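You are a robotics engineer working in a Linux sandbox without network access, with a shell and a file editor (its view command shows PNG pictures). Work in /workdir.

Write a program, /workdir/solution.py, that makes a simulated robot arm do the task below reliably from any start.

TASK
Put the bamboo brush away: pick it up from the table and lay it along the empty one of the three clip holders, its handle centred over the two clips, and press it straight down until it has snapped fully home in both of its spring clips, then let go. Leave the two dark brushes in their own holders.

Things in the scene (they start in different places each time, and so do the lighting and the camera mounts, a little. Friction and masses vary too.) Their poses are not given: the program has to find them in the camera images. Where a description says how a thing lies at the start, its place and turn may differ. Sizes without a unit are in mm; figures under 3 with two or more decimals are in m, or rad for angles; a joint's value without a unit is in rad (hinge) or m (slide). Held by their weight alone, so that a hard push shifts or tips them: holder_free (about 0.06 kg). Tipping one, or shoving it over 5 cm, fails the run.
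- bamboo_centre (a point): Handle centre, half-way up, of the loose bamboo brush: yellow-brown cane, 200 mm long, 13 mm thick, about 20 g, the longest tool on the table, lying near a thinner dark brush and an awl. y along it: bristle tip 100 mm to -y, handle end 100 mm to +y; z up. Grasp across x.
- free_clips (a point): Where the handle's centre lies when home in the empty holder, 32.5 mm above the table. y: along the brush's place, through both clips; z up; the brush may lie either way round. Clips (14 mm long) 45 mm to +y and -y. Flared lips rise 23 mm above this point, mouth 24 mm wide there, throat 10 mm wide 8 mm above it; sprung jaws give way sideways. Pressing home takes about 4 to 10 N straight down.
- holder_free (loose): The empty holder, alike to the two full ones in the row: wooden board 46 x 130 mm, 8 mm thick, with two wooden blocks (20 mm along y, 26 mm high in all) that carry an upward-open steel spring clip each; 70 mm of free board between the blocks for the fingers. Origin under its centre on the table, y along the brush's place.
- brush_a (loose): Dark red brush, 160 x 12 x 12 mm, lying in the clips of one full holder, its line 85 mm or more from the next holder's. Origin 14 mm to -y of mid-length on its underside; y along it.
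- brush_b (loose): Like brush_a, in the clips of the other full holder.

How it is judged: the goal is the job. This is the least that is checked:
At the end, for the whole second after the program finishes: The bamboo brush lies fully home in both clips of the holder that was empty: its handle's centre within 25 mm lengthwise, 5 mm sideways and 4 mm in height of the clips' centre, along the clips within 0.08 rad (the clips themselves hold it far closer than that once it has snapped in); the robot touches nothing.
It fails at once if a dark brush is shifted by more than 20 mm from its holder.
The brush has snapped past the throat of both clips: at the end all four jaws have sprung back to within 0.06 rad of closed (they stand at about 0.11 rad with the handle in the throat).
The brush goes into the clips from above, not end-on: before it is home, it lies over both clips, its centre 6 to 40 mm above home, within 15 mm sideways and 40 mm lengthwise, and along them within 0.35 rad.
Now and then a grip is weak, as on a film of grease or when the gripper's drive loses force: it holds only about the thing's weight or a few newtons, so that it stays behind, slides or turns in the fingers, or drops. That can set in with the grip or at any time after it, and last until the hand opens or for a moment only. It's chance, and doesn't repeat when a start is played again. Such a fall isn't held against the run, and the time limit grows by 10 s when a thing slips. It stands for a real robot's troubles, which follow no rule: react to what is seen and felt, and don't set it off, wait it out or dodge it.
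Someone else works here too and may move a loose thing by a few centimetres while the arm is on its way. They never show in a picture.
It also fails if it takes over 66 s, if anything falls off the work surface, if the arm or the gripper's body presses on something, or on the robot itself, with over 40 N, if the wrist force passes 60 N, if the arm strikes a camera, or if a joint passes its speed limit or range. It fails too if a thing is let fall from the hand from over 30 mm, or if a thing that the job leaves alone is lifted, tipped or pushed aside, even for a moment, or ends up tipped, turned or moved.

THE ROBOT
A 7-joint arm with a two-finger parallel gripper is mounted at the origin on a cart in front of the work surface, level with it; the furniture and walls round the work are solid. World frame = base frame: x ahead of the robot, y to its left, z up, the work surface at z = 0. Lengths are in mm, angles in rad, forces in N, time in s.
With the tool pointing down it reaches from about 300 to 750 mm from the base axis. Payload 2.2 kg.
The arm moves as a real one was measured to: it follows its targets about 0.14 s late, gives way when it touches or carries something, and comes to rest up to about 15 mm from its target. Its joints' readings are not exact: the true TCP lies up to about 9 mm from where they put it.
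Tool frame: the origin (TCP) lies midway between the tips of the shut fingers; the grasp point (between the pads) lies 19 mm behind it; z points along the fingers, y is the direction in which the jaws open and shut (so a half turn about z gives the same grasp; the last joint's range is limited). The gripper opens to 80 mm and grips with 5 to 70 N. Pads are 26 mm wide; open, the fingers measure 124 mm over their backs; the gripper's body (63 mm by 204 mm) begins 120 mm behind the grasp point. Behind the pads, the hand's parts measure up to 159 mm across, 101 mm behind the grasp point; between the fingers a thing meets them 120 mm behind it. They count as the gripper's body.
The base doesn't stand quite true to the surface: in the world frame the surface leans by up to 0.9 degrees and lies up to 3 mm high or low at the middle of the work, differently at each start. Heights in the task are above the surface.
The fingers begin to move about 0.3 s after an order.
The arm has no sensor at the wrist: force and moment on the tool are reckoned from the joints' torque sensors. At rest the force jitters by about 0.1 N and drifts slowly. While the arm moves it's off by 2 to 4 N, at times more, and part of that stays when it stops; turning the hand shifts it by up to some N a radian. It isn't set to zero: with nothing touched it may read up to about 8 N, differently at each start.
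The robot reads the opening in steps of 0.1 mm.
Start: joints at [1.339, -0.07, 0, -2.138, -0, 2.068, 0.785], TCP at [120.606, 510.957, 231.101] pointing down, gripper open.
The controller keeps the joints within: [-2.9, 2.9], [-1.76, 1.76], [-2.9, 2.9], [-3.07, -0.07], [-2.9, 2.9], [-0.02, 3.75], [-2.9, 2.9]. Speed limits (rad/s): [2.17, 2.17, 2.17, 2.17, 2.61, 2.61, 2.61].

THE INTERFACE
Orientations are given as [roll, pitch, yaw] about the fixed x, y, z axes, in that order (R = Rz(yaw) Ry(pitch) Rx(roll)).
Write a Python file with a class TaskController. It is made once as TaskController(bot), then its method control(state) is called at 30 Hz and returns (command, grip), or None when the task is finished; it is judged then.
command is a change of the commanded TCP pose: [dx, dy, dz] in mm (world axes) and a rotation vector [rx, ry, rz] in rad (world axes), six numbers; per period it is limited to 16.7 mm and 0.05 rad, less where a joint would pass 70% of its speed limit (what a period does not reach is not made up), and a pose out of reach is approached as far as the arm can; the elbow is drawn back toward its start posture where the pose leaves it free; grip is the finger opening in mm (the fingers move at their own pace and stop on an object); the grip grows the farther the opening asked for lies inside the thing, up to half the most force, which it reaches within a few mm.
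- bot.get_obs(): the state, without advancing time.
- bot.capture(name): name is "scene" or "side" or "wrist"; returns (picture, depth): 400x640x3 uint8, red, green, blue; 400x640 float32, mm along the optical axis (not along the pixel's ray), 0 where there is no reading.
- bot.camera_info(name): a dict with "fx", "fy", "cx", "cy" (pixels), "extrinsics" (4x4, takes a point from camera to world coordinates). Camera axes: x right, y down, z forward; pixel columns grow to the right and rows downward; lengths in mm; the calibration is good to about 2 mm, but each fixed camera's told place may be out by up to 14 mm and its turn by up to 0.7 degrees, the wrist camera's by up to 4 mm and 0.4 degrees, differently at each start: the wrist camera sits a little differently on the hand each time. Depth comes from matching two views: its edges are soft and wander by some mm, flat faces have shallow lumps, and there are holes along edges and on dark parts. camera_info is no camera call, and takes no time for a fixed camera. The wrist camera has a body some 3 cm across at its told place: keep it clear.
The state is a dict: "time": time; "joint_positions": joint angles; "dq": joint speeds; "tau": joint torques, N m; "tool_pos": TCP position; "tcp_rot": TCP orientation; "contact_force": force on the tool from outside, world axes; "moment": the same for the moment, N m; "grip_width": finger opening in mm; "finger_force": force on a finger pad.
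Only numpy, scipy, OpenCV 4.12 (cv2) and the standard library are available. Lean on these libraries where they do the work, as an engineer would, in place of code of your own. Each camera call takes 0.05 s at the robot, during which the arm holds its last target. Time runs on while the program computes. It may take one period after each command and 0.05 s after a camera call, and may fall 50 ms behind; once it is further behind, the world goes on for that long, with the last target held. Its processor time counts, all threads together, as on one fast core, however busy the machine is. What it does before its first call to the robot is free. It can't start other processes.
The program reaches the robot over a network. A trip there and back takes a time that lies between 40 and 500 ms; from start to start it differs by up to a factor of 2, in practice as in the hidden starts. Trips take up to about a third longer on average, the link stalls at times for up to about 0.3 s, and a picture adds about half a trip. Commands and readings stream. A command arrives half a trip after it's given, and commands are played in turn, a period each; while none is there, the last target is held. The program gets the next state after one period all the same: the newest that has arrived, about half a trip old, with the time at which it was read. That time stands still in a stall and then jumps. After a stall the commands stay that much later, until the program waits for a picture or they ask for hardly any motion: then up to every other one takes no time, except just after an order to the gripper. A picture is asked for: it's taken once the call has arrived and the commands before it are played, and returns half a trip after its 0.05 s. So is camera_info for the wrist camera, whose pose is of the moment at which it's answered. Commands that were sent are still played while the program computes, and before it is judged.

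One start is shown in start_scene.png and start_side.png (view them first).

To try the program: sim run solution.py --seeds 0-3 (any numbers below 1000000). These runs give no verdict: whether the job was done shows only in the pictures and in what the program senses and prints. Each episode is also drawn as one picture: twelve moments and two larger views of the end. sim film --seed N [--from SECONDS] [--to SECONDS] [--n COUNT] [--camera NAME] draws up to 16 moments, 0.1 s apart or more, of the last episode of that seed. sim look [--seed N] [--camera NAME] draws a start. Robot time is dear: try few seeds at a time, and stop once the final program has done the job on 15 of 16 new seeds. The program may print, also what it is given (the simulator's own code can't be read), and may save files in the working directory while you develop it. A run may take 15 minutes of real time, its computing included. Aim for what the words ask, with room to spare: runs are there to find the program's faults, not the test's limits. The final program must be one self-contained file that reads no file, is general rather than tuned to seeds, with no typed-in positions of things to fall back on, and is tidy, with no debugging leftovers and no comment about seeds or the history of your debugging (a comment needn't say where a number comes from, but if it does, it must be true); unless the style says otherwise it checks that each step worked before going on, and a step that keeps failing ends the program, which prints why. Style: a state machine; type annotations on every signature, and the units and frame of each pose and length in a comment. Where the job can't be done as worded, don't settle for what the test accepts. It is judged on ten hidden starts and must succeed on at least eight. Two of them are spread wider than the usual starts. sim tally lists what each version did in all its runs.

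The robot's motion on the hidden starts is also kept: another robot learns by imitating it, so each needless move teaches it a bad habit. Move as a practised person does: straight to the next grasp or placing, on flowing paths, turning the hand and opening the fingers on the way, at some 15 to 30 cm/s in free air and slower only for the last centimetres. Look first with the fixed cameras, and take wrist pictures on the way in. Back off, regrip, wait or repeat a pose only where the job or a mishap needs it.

View /workdir/start_scene.png

View /workdir/start_side.png

```bash
cd /workdir; ls -la; sim --help; sim run --help; sim film --help; sim look --help; nproc; python3 -V
```

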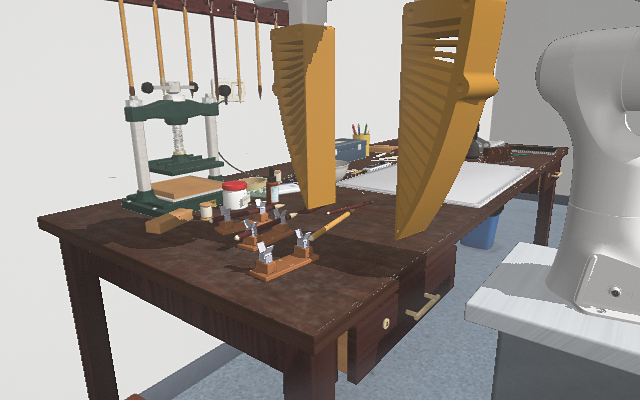

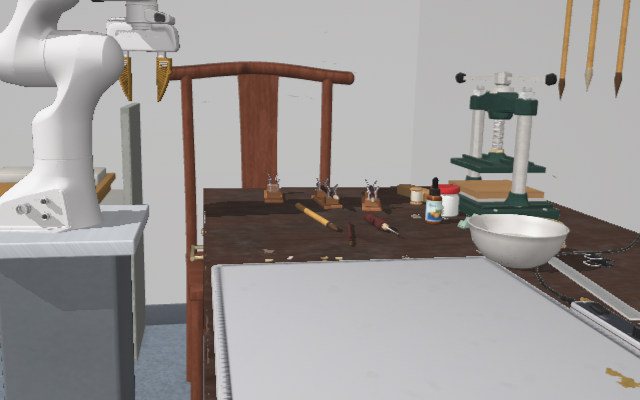

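```text
total 624
drwxr-xr-x  3 agent agent   4096 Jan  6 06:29 .
drwxr-xr-x 23 root  root    4096 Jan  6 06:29 ..
drwxr-xr-x  2 agent agent   4096 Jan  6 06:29 pics
-rw-r--r--  1 agent agent 361446 Jan  1  1970 start_scene.png
-rw-r--r--  1 agent agent 261945 Jan  1  1970 start_side.png
usage: sim [-h] {run,look,film,tally} ...

positional arguments:
  {run,look,film,tally}

options:
  -h, --help            show this help message and exit
usage: sim run [-h] [--seeds SEEDS] [--film] program

positional arguments:
  program

options:
  -h, --help     show this help message and exit
  --seeds SEEDS
  --film
usage: sim film [-h] [--seed SEED] [--from START] [--to STOP] [--n N]
                [--camera CAMERA]

options:
  -h, --help       show this help message and exit
  --seed SEED
  --from START
  --to STOP
  --n N
  --camera CAMERA
usage: sim look [-h] [--seed SEED] [--camera CAMERA]

options:
  -h, --help       show this help message and exit
  --seed SEED
  --camera CAMERA
4
Python 3.13.15
```

```bash
cd /workdir; mkdir -p d; cat > probe.py <<'E'
import numpy as np, pickle, time, os
class TaskController:
    def __init__(s,bot):
        s.bot=bot
    def control(s,st):
        out={'st':st}
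        for n in ['scene','side','wrist']:
            out[n]=(s.bot.capture(n),s.bot.camera_info(n))
            print(n,out[n][1],s.bot.get_obs()['time'])
        print(st)
        k=len(os.listdir('/workdir/d'))
        pickle.dump(out,open('/workdir/d/p_%d.pk'%int(time.time()*1000),'wb'))
        return None
E
sim run probe.py --seeds 0-5; ls d pics
```

```text
seed 0: ran (2.71 s)
  peaks (forces smoothed over 0.04 s; joint_speed as a share of its limit): {'wrist_N': 0.03, 'joint_speed': 0.0}
  printed:
    scene {'fx': 423.85740571604, 'fy': 423.85740571604, 'cx': 321.6111971820746, 'cy': 201.54305901836906, 'extrinsics': array([[-8.04290334e-01, -1.56096638e-01,  5.73368031e-01,
            -3.21753632e+01],
           [-5.93480973e-01,  2.59647267e-01, -7.61816008e-01,
             7.13165082e+02],
           [-2.99565248e-02, -9.53004269e-01, -3.01472172e-01,
             3.25987515e+02],
           [ 0.00000000e+00,  0.00000000e+00,  0.00000000e+00,
             1.00000000e+00]])} 0.2833
    side {'fx': 591.3607294417999, 'fy': 591.3607294417999, 'cx': 307.7234162606845, 'cy': 185.6690466194457, 'extrinsics': array([[ 9.81618269e-01, -6.04992469e-02,  1.81012194e-01,
             2.74028827e+02],
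           [-1.88366839e-01, -1.54465668e-01,  9.69875400e-01,
            -1.24391964e+03],
           [-3.07165618e-02, -9.86144106e-01, -1.63022374e-01,
             2.70567419e+02],
           [ 0.00000000e+00,  0.00000000e+00,  0.00000000e+00,
             1.00000000e+00]])} 0.675
    wrist {'fx': 332.6155998060865, 'fy': 332.6155998060865, 'cx': 317.3806006970964, 'cy': 195.44758514020566, 'extrinsics': array([[ 9.73004227e-01, -2.23294781e-01, -5.83285062e-02,
             1.14546296e+02],
           [-2.30787289e-01, -9.41456849e-01, -2.45756442e-01,
             5.88134157e+02],
           [-3.76406352e-05,  2.52583535e-01, -9.67575091e-01,
             4.16128161e+02],
           [ 0.00000000e+00,  0.00000000e+00,  0.00000000e+00,
             1.00000000e+00]])} 1.2917
    {'time': 0.0, 'joint_positions': array([ 1.33899519e+00, -6.95636362e-02, -1.25451345e-03, -2.13752179e+00,
           -1.74124595e-07,  2.06789200e+00,  7.85009181e-01]), 'dq': array([-2.61807060e-03, -1.12345327e-03, -2.09349729e-03,  1.12627130e-05,
            1.36602563e-03,  3.70412883e-03,  7.30848794e-04]), 'tau': array([  0.83849929, -28.79584881,   0.86902386,  22.79926114,
             0.84915056,   2.15679767,  -0.09263481]), 'tool_pos': array([121.27991906, 510.97965331, 231.03455651]), 'tcp_rot': array([-3.14150561e+00,  6.62093527e-05,  1.33773462e+00]), 'contact_force': array([ 1.58864783,  0.99788654, -1.54033831]), 'moment': array([ 0.133232  , -0.33941423, -0.08259618]), 'finger_force': 0.0, 'grip_width': 80.497}
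seed 1: ran (2.67 s)
  peaks (forces smoothed over 0.04 s; joint_speed as a share of its limit): {'wrist_N': 0.04, 'joint_speed': 0.0}
  printed:
    scene {'fx': 423.85740571604, 'fy': 423.85740571604, 'cx': 321.6111971820746, 'cy': 201.54305901836906, 'extrinsics': array([[-7.77798274e-01, -1.93437661e-01,  5.98006451e-01,
            -8.71262833e+00],
           [-6.28508827e-01,  2.35521547e-01, -7.41286892e-01,
             7.36842342e+02],
           [ 2.54939824e-03, -9.52423998e-01, -3.04765530e-01,
             3.18383333e+02],
           [ 0.00000000e+00,  0.00000000e+00,  0.00000000e+00,
             1.00000000e+00]])} 0.275
    side {'fx': 591.3607294417999, 'fy': 591.3607294417999, 'cx': 307.7234162606845, 'cy': 185.6690466194457, 'extrinsics': array([[ 9.83486189e-01, -6.25909923e-02,  1.69815438e-01,
             2.95552896e+02],
           [-1.79132709e-01, -2.02816603e-01,  9.62692525e-01,
            -1.23720543e+03],
           [-2.58144902e-02, -9.77214303e-01, -2.10679422e-01,
             3.06383773e+02],
           [ 0.00000000e+00,  0.00000000e+00,  0.00000000e+00,
             1.00000000e+00]])} 0.6583
    wrist {'fx': 332.6155998060865, 'fy': 332.6155998060865, 'cx': 317.3806006970964, 'cy': 195.44758514020566, 'extrinsics': array([[ 9.73005764e-01, -2.23288772e-01, -5.83258827e-02,
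             1.14541490e+02],
           [-2.30780811e-01, -9.41458873e-01, -2.45754771e-01,
             5.88134709e+02],
           [-3.71390007e-05,  2.52581303e-01, -9.67575674e-01,
             4.16129252e+02],
           [ 0.00000000e+00,  0.00000000e+00,  0.00000000e+00,
             1.00000000e+00]])} 1.2583
    {'time': 0.0, 'joint_positions': array([ 1.33900112e+00, -6.95611599e-02, -1.25603019e-03, -2.13752922e+00,
            1.46834684e-06,  2.06790798e+00,  7.84997580e-01]), 'dq': array([-2.25134270e-03, -3.60570901e-06,  2.72800942e-03,  2.23104735e-03,
            1.50165471e-03,  1.82053836e-03,  1.13719014e-03]), 'tau': array([-6.59061109e-02, -2.77896276e+01, -2.37656495e-02,  2.35387976e+01,
            5.52757693e-01,  2.81311255e+00, -8.28344311e-02]), 'tool_pos': array([121.27765019, 510.98183103, 231.03120617]), 'tcp_rot': array([-3.14150406e+00,  6.01355947e-05,  1.33774985e+00]), 'contact_force': array([-0.41927989, -2.4168539 , -0.43673879]), 'moment': array([-0.09199655,  0.02136272, -0.06703322]), 'finger_force': 0.0, 'grip_width': 80.497}
seed 2: ran (2.93 s)
  peaks (forces smoothed over 0.04 s; joint_speed as a share of its limit): {'wrist_N': 0.03, 'joint_speed': 0.0}
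  printed:
    scene {'fx': 423.85740571604, 'fy': 423.85740571604, 'cx': 321.6111971820746, 'cy': 201.54305901836906, 'extrinsics': array([[-7.87065452e-01, -1.85316140e-01,  5.88375648e-01,
            -4.03357140e+01],
           [-6.16793647e-01,  2.51373161e-01, -7.45906919e-01,
             7.18673019e+02],
           [-9.67325555e-03, -9.49983927e-01, -3.12148948e-01,
             3.23213601e+02],
           [ 0.00000000e+00,  0.00000000e+00,  0.00000000e+00,
             1.00000000e+00]])} 0.3167
    side {'fx': 591.3607294417999, 'fy': 591.3607294417999, 'cx': 307.7234162606845, 'cy': 185.6690466194457, 'extrinsics': array([[ 9.83878145e-01, -4.11304513e-02,  1.74046206e-01,
             2.98288784e+02],
           [-1.78364625e-01, -1.54753913e-01,  9.71718728e-01,
            -1.24061585e+03],
           [-1.30328984e-02, -9.87096506e-01, -1.59595210e-01,
             2.84706993e+02],
           [ 0.00000000e+00,  0.00000000e+00,  0.00000000e+00,
             1.00000000e+00]])} 0.775
    wrist {'fx': 332.6155998060865, 'fy': 332.6155998060865, 'cx': 317.3806006970964, 'cy': 195.44758514020566, 'extrinsics': array([[ 9.73003660e-01, -2.23297088e-01, -5.83291354e-02,
             1.14551456e+02],
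           [-2.30789679e-01, -9.41456485e-01, -2.45755592e-01,
             5.88132605e+02],
           [-3.78346855e-05,  2.52582853e-01, -9.67575269e-01,
             4.16130466e+02],
           [ 0.00000000e+00,  0.00000000e+00,  0.00000000e+00,
             1.00000000e+00]])} 1.5
    {'time': 0.0, 'joint_positions': array([ 1.33900907e+00, -6.95570294e-02, -1.26156834e-03, -2.13752202e+00,
           -4.65029574e-06,  2.06791360e+00,  7.85001431e-01]), 'dq': array([ 0.00156549,  0.00106265,  0.00160316, -0.00180966,  0.00127894,
            0.0006653 ,  0.00025633]), 'tau': array([ 1.55109483e-02, -2.90476875e+01,  3.70231653e-02,  2.33053381e+01,
            4.56471550e-01,  2.49271384e+00, -3.21054152e-02]), 'tool_pos': array([121.27876532, 510.98606888, 231.03287879]), 'tcp_rot': array([-3.14150906e+00,  5.14414597e-05,  1.33775135e+00]), 'contact_force': array([-0.13715595,  0.28396227, -1.71189609]), 'moment': array([0.03140468, 0.12362124, 0.01491312]), 'finger_force': 0.0, 'grip_width': 80.497}
seed 3: ran (3.61 s)
  peaks (forces smoothed over 0.04 s; joint_speed as a share of its limit): {'wrist_N': 0.04, 'joint_speed': 0.0}
  printed:
    scene {'fx': 423.85740571604, 'fy': 423.85740571604, 'cx': 321.6111971820746, 'cy': 201.54305901836906, 'extrinsics': array([[-7.77726464e-01, -1.83463123e-01,  6.01234421e-01,
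            -3.20737049e+01],
           [-6.28546398e-01,  2.14147308e-01, -7.47710075e-01,
             7.34115816e+02],
           [ 8.42449240e-03, -9.59417643e-01, -2.81863114e-01,
             3.15496938e+02],
           [ 0.00000000e+00,  0.00000000e+00,  0.00000000e+00,
             1.00000000e+00]])} 0.45
    side {'fx': 591.3607294417999, 'fy': 591.3607294417999, 'cx': 307.7234162606845, 'cy': 185.6690466194457, 'extrinsics': array([[ 9.80913216e-01,  7.04612627e-03,  1.94318331e-01,
             2.69070406e+02],
           [-1.89080975e-01, -1.98566977e-01,  9.61675382e-01,
            -1.23771972e+03],
           [ 4.53612898e-02, -9.80061992e-01, -1.93444684e-01,
             2.85718357e+02],
           [ 0.00000000e+00,  0.00000000e+00,  0.00000000e+00,
             1.00000000e+00]])} 1.0833
    wrist {'fx': 332.6155998060865, 'fy': 332.6155998060865, 'cx': 317.3806006970964, 'cy': 195.44758514020566, 'extrinsics': array([[ 9.72998618e-01, -2.23317273e-01, -5.83359710e-02,
             1.14562205e+02],
           [-2.30810937e-01, -9.41451380e-01, -2.45755183e-01,
             5.88130877e+02],
           [-3.91031608e-05,  2.52584033e-01, -9.67574961e-01,
             4.16127515e+02],
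           [ 0.00000000e+00,  0.00000000e+00,  0.00000000e+00,
             1.00000000e+00]])} 2.1167
    {'time': 0.0, 'joint_positions': array([ 1.33900355e+00, -6.95588157e-02, -1.28940683e-03, -2.13752337e+00,
            9.50633661e-06,  2.06790454e+00,  7.85003197e-01]), 'dq': array([ 2.07938722e-04,  9.91045622e-04, -4.38245312e-04, -1.37912398e-03,
            1.13534890e-04, -1.84843271e-03,  7.57217194e-05]), 'tau': array([ 9.11516098e-01, -2.69504555e+01,  9.31045972e-01,  2.12305637e+01,
            6.54023120e-01,  1.94560040e+00, -2.59648428e-02]), 'tool_pos': array([121.29164225, 510.97970514, 231.03239286]), 'tcp_rot': array([-3.14149468e+00,  6.00679821e-05,  1.33770953e+00]), 'contact_force': array([0.91657483, 0.9668243 , 1.98121716]), 'moment': array([ 0.13311994, -0.09587615, -0.02212208]), 'finger_force': 0.0, 'grip_width': 80.497}
seed 4: ran (3.15 s)
  peaks (forces smoothed over 0.04 s; joint_speed as a share of its limit): {'wrist_N': 0.03, 'joint_speed': 0.0}
  printed:
    scene {'fx': 423.85740571604, 'fy': 423.85740571604, 'cx': 321.6111971820746, 'cy': 201.54305901836906, 'extrinsics': array([[-7.87202000e-01, -2.10456086e-01,  5.79673397e-01,
            -1.86489735e+01],
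           [-6.16385918e-01,  2.38741972e-01, -7.50380351e-01,
             7.44790265e+02],
           [ 1.95297413e-02, -9.48003432e-01, -3.17660326e-01,
             3.47188132e+02],
           [ 0.00000000e+00,  0.00000000e+00,  0.00000000e+00,
             1.00000000e+00]])} 0.3667
    side {'fx': 591.3607294417999, 'fy': 591.3607294417999, 'cx': 307.7234162606845, 'cy': 185.6690466194457, 'extrinsics': array([[ 9.82327057e-01, -2.60168964e-02,  1.85355535e-01,
             2.83141001e+02],
           [-1.86951262e-01, -1.84518921e-01,  9.64884446e-01,
            -1.23812236e+03],
           [ 9.09830476e-03, -9.82484549e-01, -1.86121820e-01,
             3.11904024e+02],
           [ 0.00000000e+00,  0.00000000e+00,  0.00000000e+00,
             1.00000000e+00]])} 0.8833
    wrist {'fx': 332.6155998060865, 'fy': 332.6155998060865, 'cx': 317.3806006970964, 'cy': 195.44758514020566, 'extrinsics': array([[ 9.73005334e-01, -2.23290522e-01, -5.83263540e-02,
             1.14540626e+02],
           [-2.30782624e-01, -9.41458506e-01, -2.45754474e-01,
             5.88135093e+02],
           [-3.71972587e-05,  2.52581123e-01, -9.67575720e-01,
             4.16128932e+02],
           [ 0.00000000e+00,  0.00000000e+00,  0.00000000e+00,
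             1.00000000e+00]])} 1.7
    {'time': 0.0, 'joint_positions': array([ 1.33900226e+00, -6.95611971e-02, -1.25554946e-03, -2.13752020e+00,
            2.80321346e-06,  2.06790502e+00,  7.84990534e-01]), 'dq': array([-7.80558645e-04, -1.75733378e-03, -1.18856909e-03, -5.94193031e-06,
            9.28891437e-04, -4.24945726e-04, -2.51252929e-06]), 'tau': array([ -1.47672479, -28.08533641,  -1.46589714,  23.6001216 ,
            -0.12491169,   2.9651559 ,  -0.26502758]), 'tool_pos': array([121.27719008, 510.98491258, 231.03515636]), 'tcp_rot': array([-3.14150292e+00,  5.40437485e-05,  1.33775788e+00]), 'contact_force': array([-3.38178026, -1.16570211, -0.51546531]), 'moment': array([-0.14035559,  0.51839048, -0.19829379]), 'finger_force': 0.0, 'grip_width': 80.497}
seed 5: ran (3.63 s)
  peaks (forces smoothed over 0.04 s; joint_speed as a share of its limit): {'wrist_N': 0.03, 'joint_speed': 0.0}
  printed:
    scene {'fx': 423.85740571604, 'fy': 423.85740571604, 'cx': 321.6111971820746, 'cy': 201.54305901836906, 'extrinsics': array([[-7.75393433e-01, -1.58516868e-01,  6.11258886e-01,
            -2.14520601e+01],
           [-6.31282970e-01,  2.18665942e-01, -7.44088044e-01,
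             7.44463405e+02],
           [-1.57109936e-02, -9.62838309e-01, -2.69621135e-01,
             3.23873016e+02],
           [ 0.00000000e+00,  0.00000000e+00,  0.00000000e+00,
             1.00000000e+00]])} 0.4417
    side {'fx': 591.3607294417999, 'fy': 591.3607294417999, 'cx': 307.7234162606845, 'cy': 185.6690466194457, 'extrinsics': array([[ 9.87142409e-01, -4.71847943e-02,  1.52720201e-01,
             2.98398016e+02],
           [-1.58325900e-01, -1.57297731e-01,  9.74777068e-01,
            -1.25209386e+03],
           [-2.19721144e-02, -9.86423347e-01, -1.62745837e-01,
             2.75581064e+02],
           [ 0.00000000e+00,  0.00000000e+00,  0.00000000e+00,
             1.00000000e+00]])} 1.0917
    wrist {'fx': 332.6155998060865, 'fy': 332.6155998060865, 'cx': 317.3806006970964, 'cy': 195.44758514020566, 'extrinsics': array([[ 9.73004443e-01, -2.23293988e-01, -5.83279497e-02,
             1.14550103e+02],
           [-2.30786380e-01, -9.41457351e-01, -2.45755373e-01,
             5.88132936e+02],
           [-3.75796900e-05,  2.52582366e-01, -9.67575396e-01,
             4.16130330e+02],
           [ 0.00000000e+00,  0.00000000e+00,  0.00000000e+00,
             1.00000000e+00]])} 2.1333
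    {'time': 0.0, 'joint_positions': array([ 1.33900377e+00, -6.95628769e-02, -1.26119991e-03, -2.13753166e+00,
            3.68382943e-06,  2.06789858e+00,  7.84988809e-01]), 'dq': array([-1.30176141e-03, -2.39080203e-03,  6.19225758e-04, -1.67434981e-05,
            1.36476890e-03, -3.55490986e-03, -1.75628814e-03]), 'tau': array([ -0.26262159, -28.5988754 ,  -0.24340832,  23.18575098,
             0.53664644,   2.74843195,   0.11657326]), 'tool_pos': array([121.2775156 , 510.97796581, 231.03014668]), 'tcp_rot': array([-3.14150175e+00,  7.02557948e-05,  1.33775506e+00]), 'contact_force': array([-0.6267166 , -0.86259868, -0.47783984]), 'moment': array([-0.2266344 ,  0.10169801,  0.11950273]), 'finger_force': 0.0, 'grip_width': 80.497}
6 run
d:
p_1799217019004.pk
p_1799217019076.pk
p_1799217019348.pk
p_1799217020258.pk
p_1799217029751.pk
p_1799217030270.pk

pics:
```

```bash
cd /workdir; ls run 6 pics 2>&1; cat > v.py <<'E'
import pickle,glob,numpy as np,cv2
fs=sorted(glob.glob('d/p_*.pk'))
def cloud(d,ci):
    v,u=np.mgrid[:400,:640]
    p=np.stack([(u-ci['cx'])/ci['fx']*d,(v-ci['cy'])/ci['fy']*d,d],-1)
    E=ci['extrinsics'];return p@E[:3,:3].T+E[:3,3]
rows=[];tops=[]
for f in fs:
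    o=pickle.load(open(f,'rb'))
    a=o['scene'][0][0][150:320,150:420]; b=o['side'][0][0][140:310,220:490]
    rows.append(cv2.resize(np.hstack([a,b]),None,fx=2.5,fy=2.5,interpolation=cv2.INTER_CUBIC))
    t=[]
    for n in ['scene','side']:
        (im,d),ci=o[n];P=cloud(d,ci);m=(d>0)&(P[...,2]<100)&(P[...,2]>-30)
        T=np.zeros((700,500,3),np.uint8)
        for p,c in sorted(zip(P[m],im[m]),key=lambda x:x[0][2]): cv2.circle(T,(int(p[0]-250),int(500-p[1])),1,tuple(int(x) for x in c),-1)
        t.append(T)
    tops.append(np.hstack(t))
cv2.imwrite('a.png',np.vstack(rows[:3])[...,::-1]);cv2.imwrite('b.png',np.vstack(rows[3:])[...,::-1])
cv2.imwrite('c.png',np.vstack([np.hstack(tops[:2]),np.hstack(tops[2:4])])[...,::-1])
(im,d),ci=o['wrist'];cv2.imwrite('w.png',im[...,::-1])
E
python3 v.py
```

View /workdir/a.png

View /workdir/b.png

View /workdir/c.png

View /workdir/w.png

```text
ls: cannot access 'run': No such file or directory
ls: cannot access '6': No such file or directory
pics:
```

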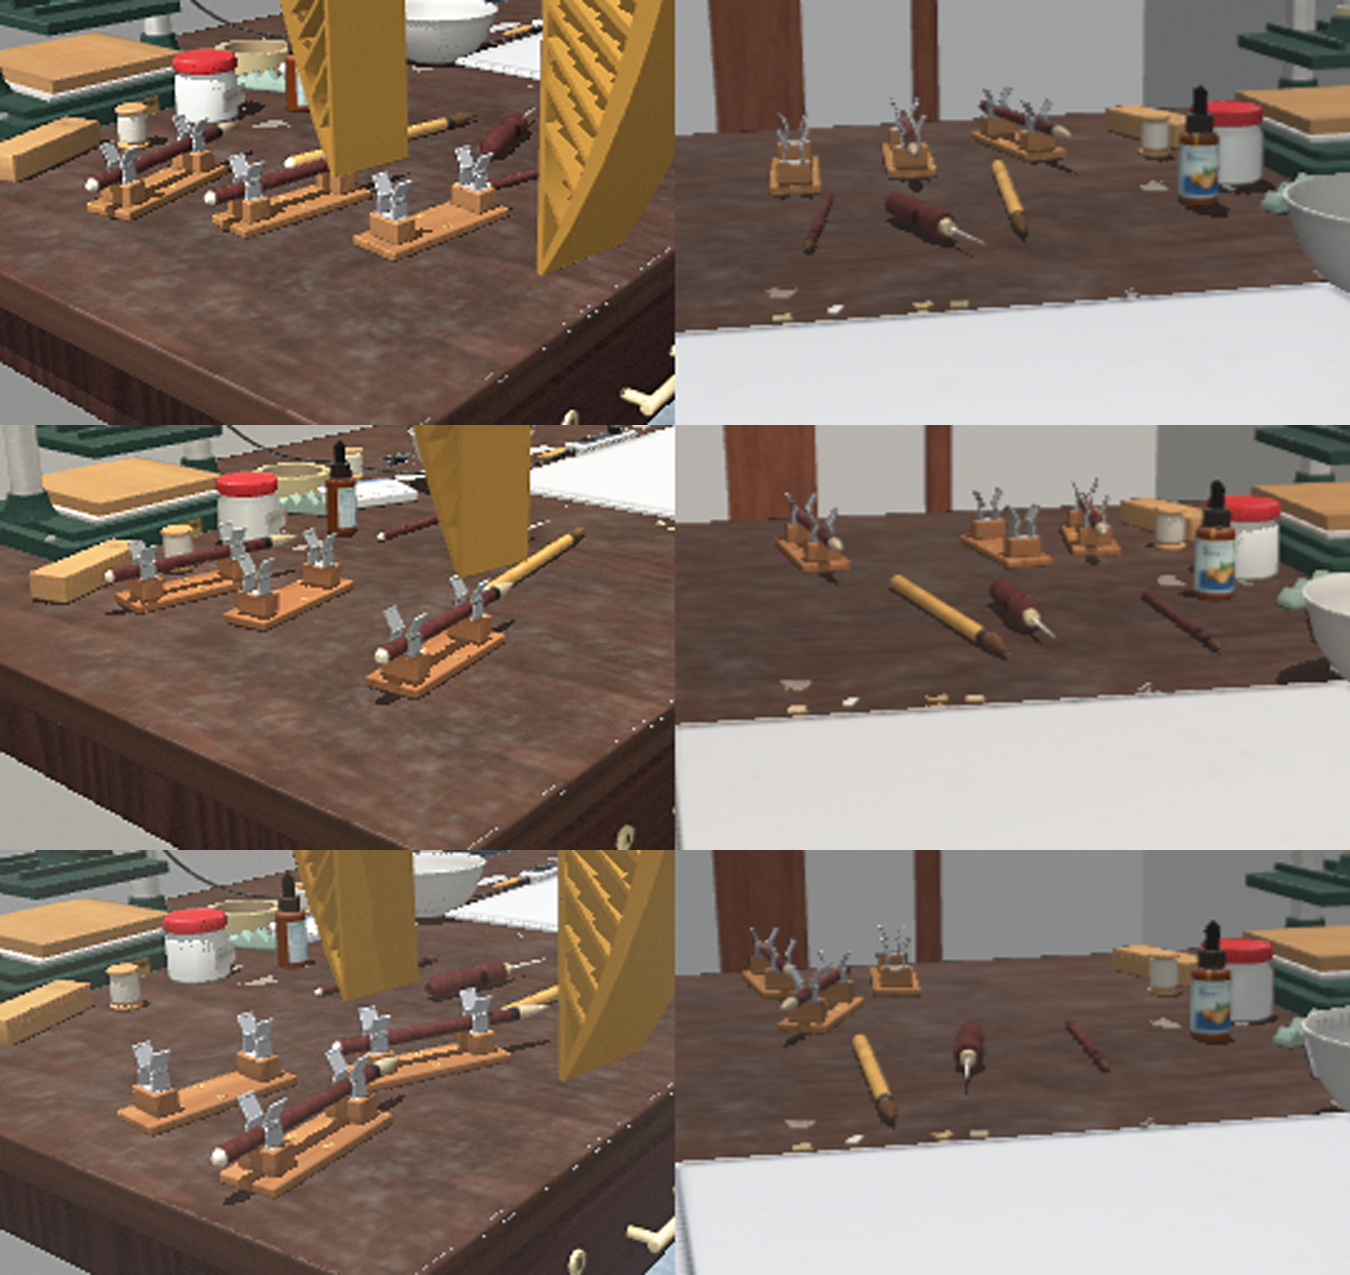

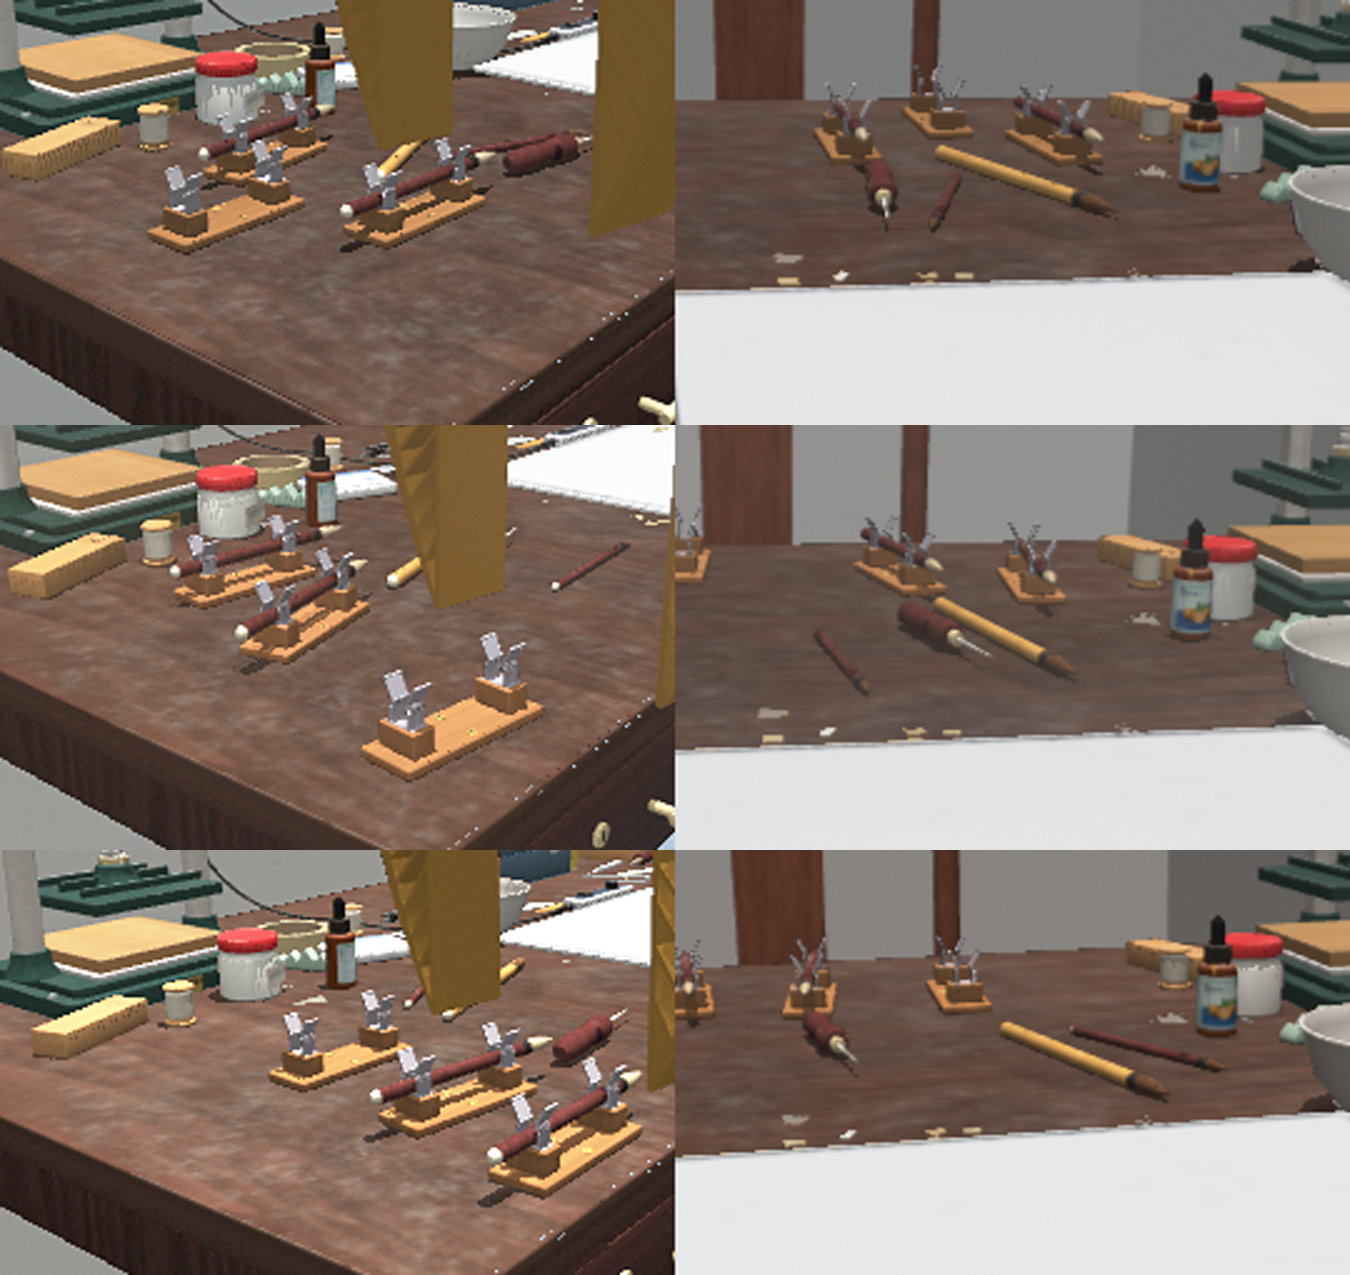

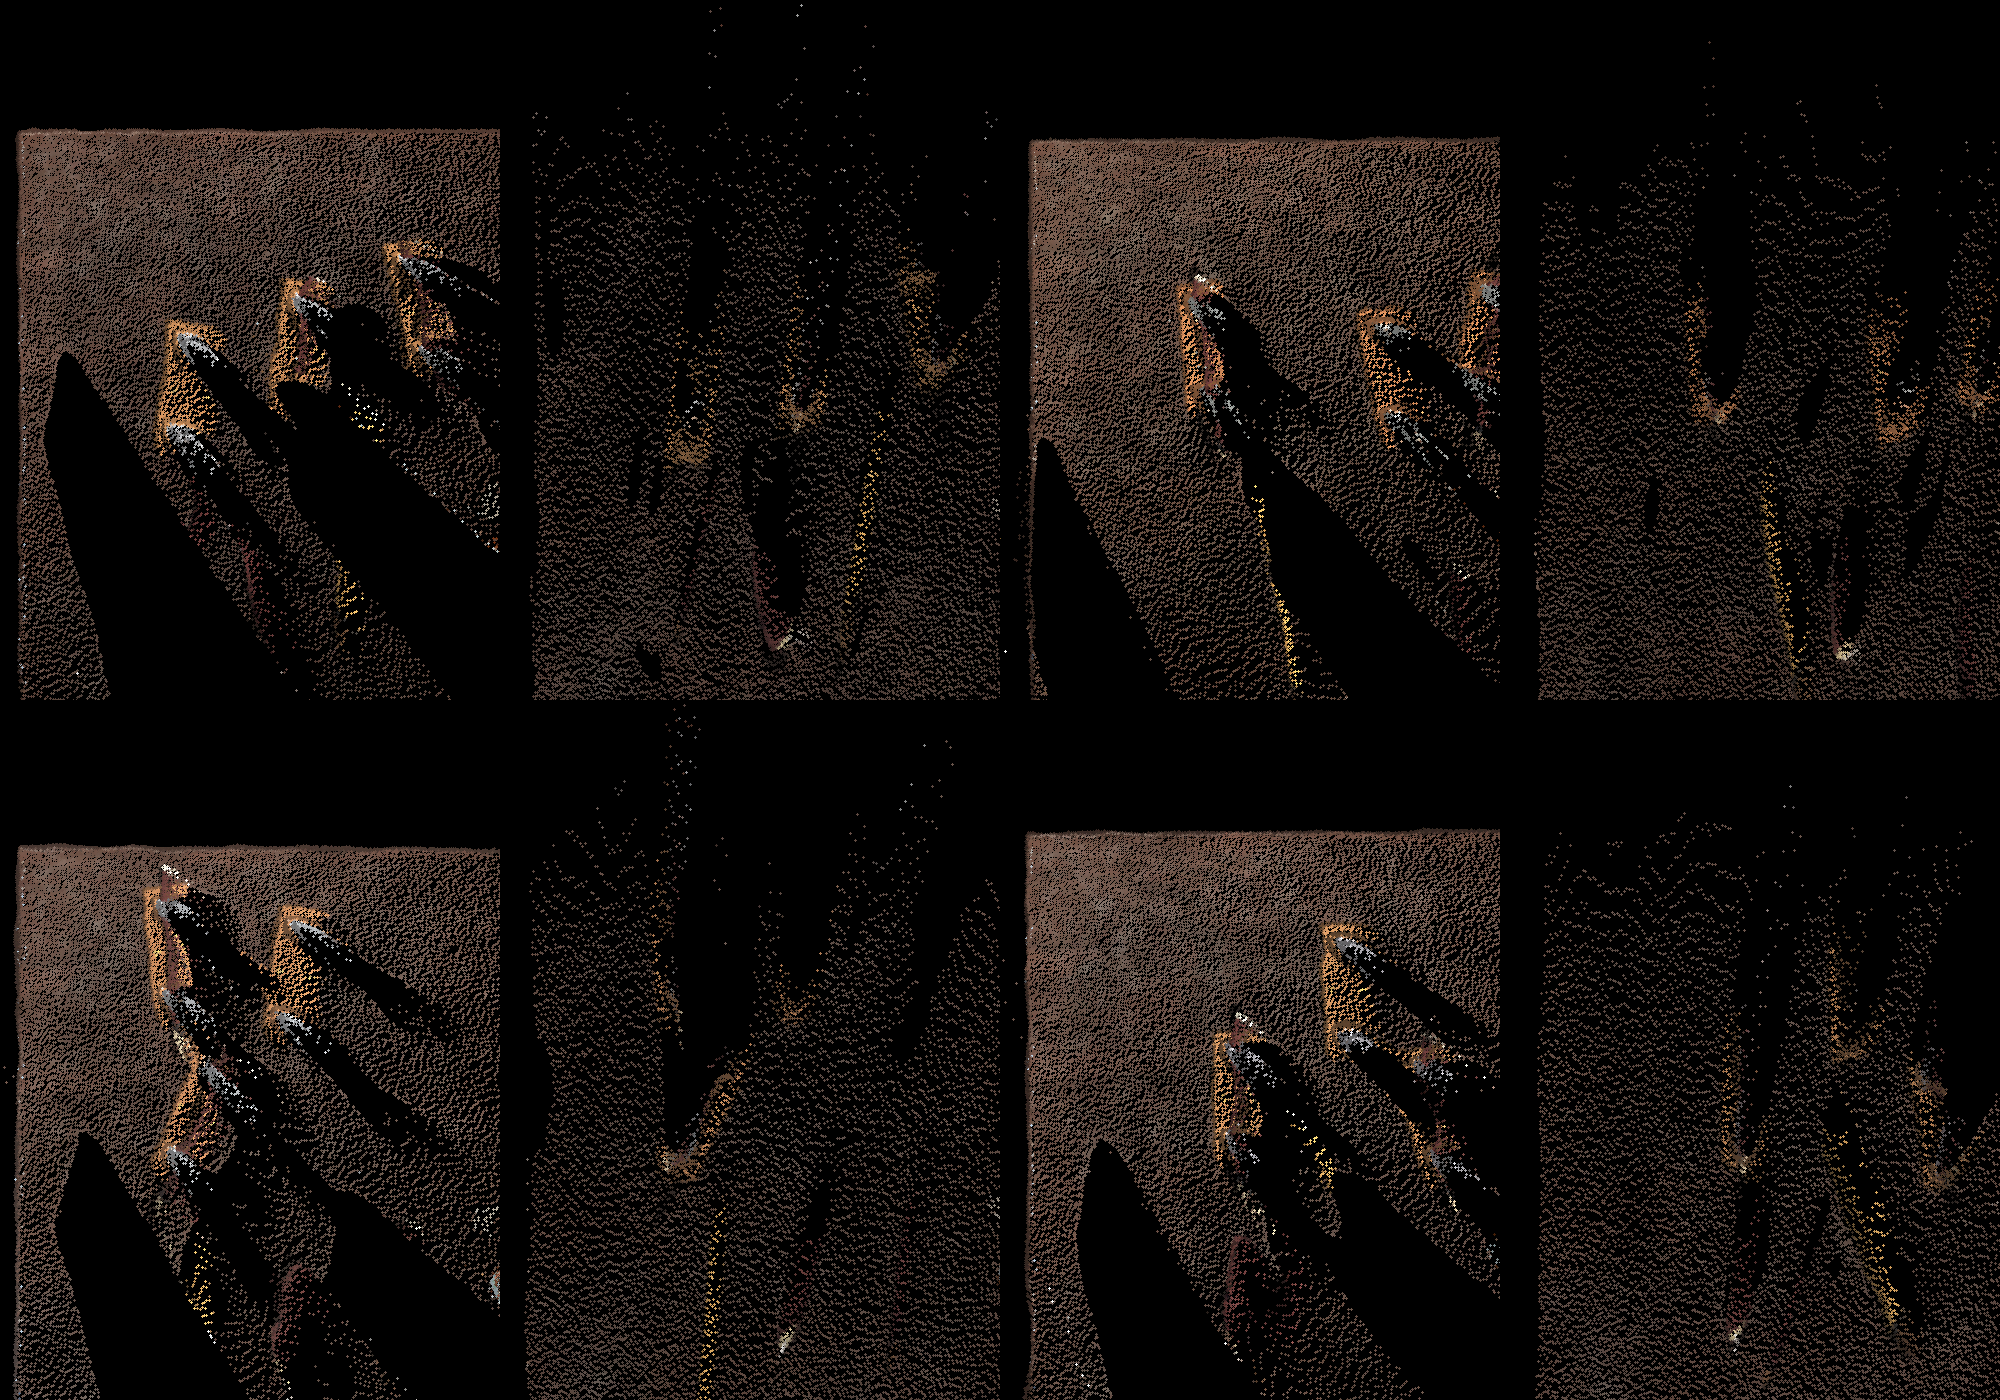

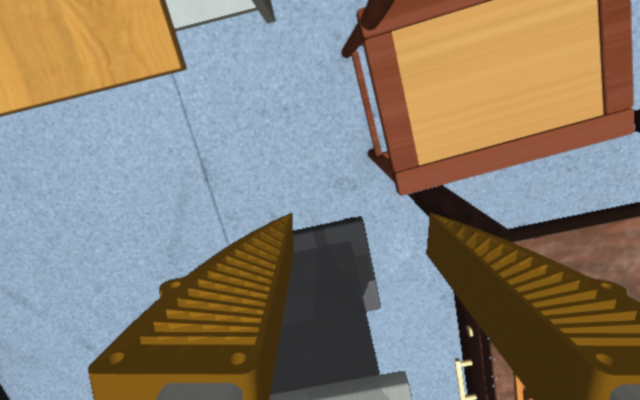

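```bash
cd /workdir; cat > v2.py <<'E'
import pickle,glob,numpy as np,cv2
fs=sorted(glob.glob('d/p_*.pk'))
def cloud(d,ci):
    v,u=np.mgrid[:400,:640]
    p=np.stack([(u-ci['cx'])/ci['fx']*d,(v-ci['cy'])/ci['fy']*d,d],-1)
    E=ci['extrinsics'];return p@E[:3,:3].T+E[:3,3]
rows=[];tops=[]
for f in fs:
    o=pickle.load(open(f,'rb'))
    t=[];r=[]
    for n in ['scene','side']:
        (im,d),ci=o[n];P=cloud(d,ci);m=(d>0)&(abs(P[...,2])<35)&(P[...,0]>300)&(P[...,0]<750)&(P[...,1]>-280)&(P[...,1]<380)
        p=P[m];k=np.ones(len(p),bool)
        A=np.c_[p[:,0]-500,p[:,1],np.ones(len(p))]
        for th in [10,5,3,2]:
            c=np.linalg.lstsq(A[k],p[k,2],rcond=None)[0];k=abs(A@c-p[:,2])<th
        print(n,c.round(4),k.mean().round(2))
        X,Y=np.meshgrid(np.arange(250,800.),np.arange(450,-350.,-1))
        W=np.stack([X,Y,c[0]*(X-500)+c[1]*Y+c[2]+8],-1);E=ci['extrinsics'];C=(W-E[:3,3])@E[:3,:3]
        T=cv2.remap(im,(C[...,0]/C[...,2]*ci['fx']+ci['cx']).astype('f4'),(C[...,1]/C[...,2]*ci['fy']+ci['cy']).astype('f4'),1)
        t.append(cv2.resize(T,None,fx=.6,fy=.6,interpolation=cv2.INTER_AREA))
        h=cv2.cvtColor(im.astype('f4')/255,cv2.COLOR_RGB2HSV)
        hh=((h[...,0]+20)%360); 
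        v=cv2.applyColorMap(np.clip(hh*255/70,0,255).astype('u1'),cv2.COLORMAP_TURBO); v[h[...,1]<.25]=0
        s=cv2.applyColorMap((h[...,1]*255).astype('u1'),cv2.COLORMAP_TURBO)
        sl=np.s_[150:320,150:420] if n=='scene' else np.s_[140:310,220:490]
        r+= [v[sl],s[sl]]
    tops.append(np.hstack(t));rows.append(cv2.resize(np.hstack(r),None,fx=1.6,fy=1.6,interpolation=0))
cv2.imwrite('c.png',np.vstack([np.hstack(tops[:3]),np.hstack(tops[3:])])[...,::-1])
cv2.imwrite('a.png',np.vstack(rows[:4]))
E
python3 v2.py
```

View /workdir/c.png

View /workdir/a.png

```text
scene [ 5.20000e-03  1.79000e-02 -1.41105e+01] 0.54
side [0.0143 0.0221 6.5989] 0.44
scene [-1.0100e-02  2.4000e-03 -8.4706e+00] 0.56
side [-1.1900e-02  5.0000e-04 -9.6856e+00] 0.49
scene [-0.0053  0.015   0.2695] 0.52
side [-0.0073  0.0128 -1.1916] 0.55
scene [ 0.0192 -0.0031 -1.0626] 0.58
side [ 1.60000e-02 -8.20000e-03 -1.53452e+01] 0.52
scene [-1.470e-02 -6.200e-03  8.896e+00] 0.54
side [-0.0095  0.0085  3.953 ] 0.48
scene [-3.0000e-03  3.8000e-03  4.1192e+00] 0.53
side [3.4000e-03 1.7300e-02 9.4383e+00] 0.5
```

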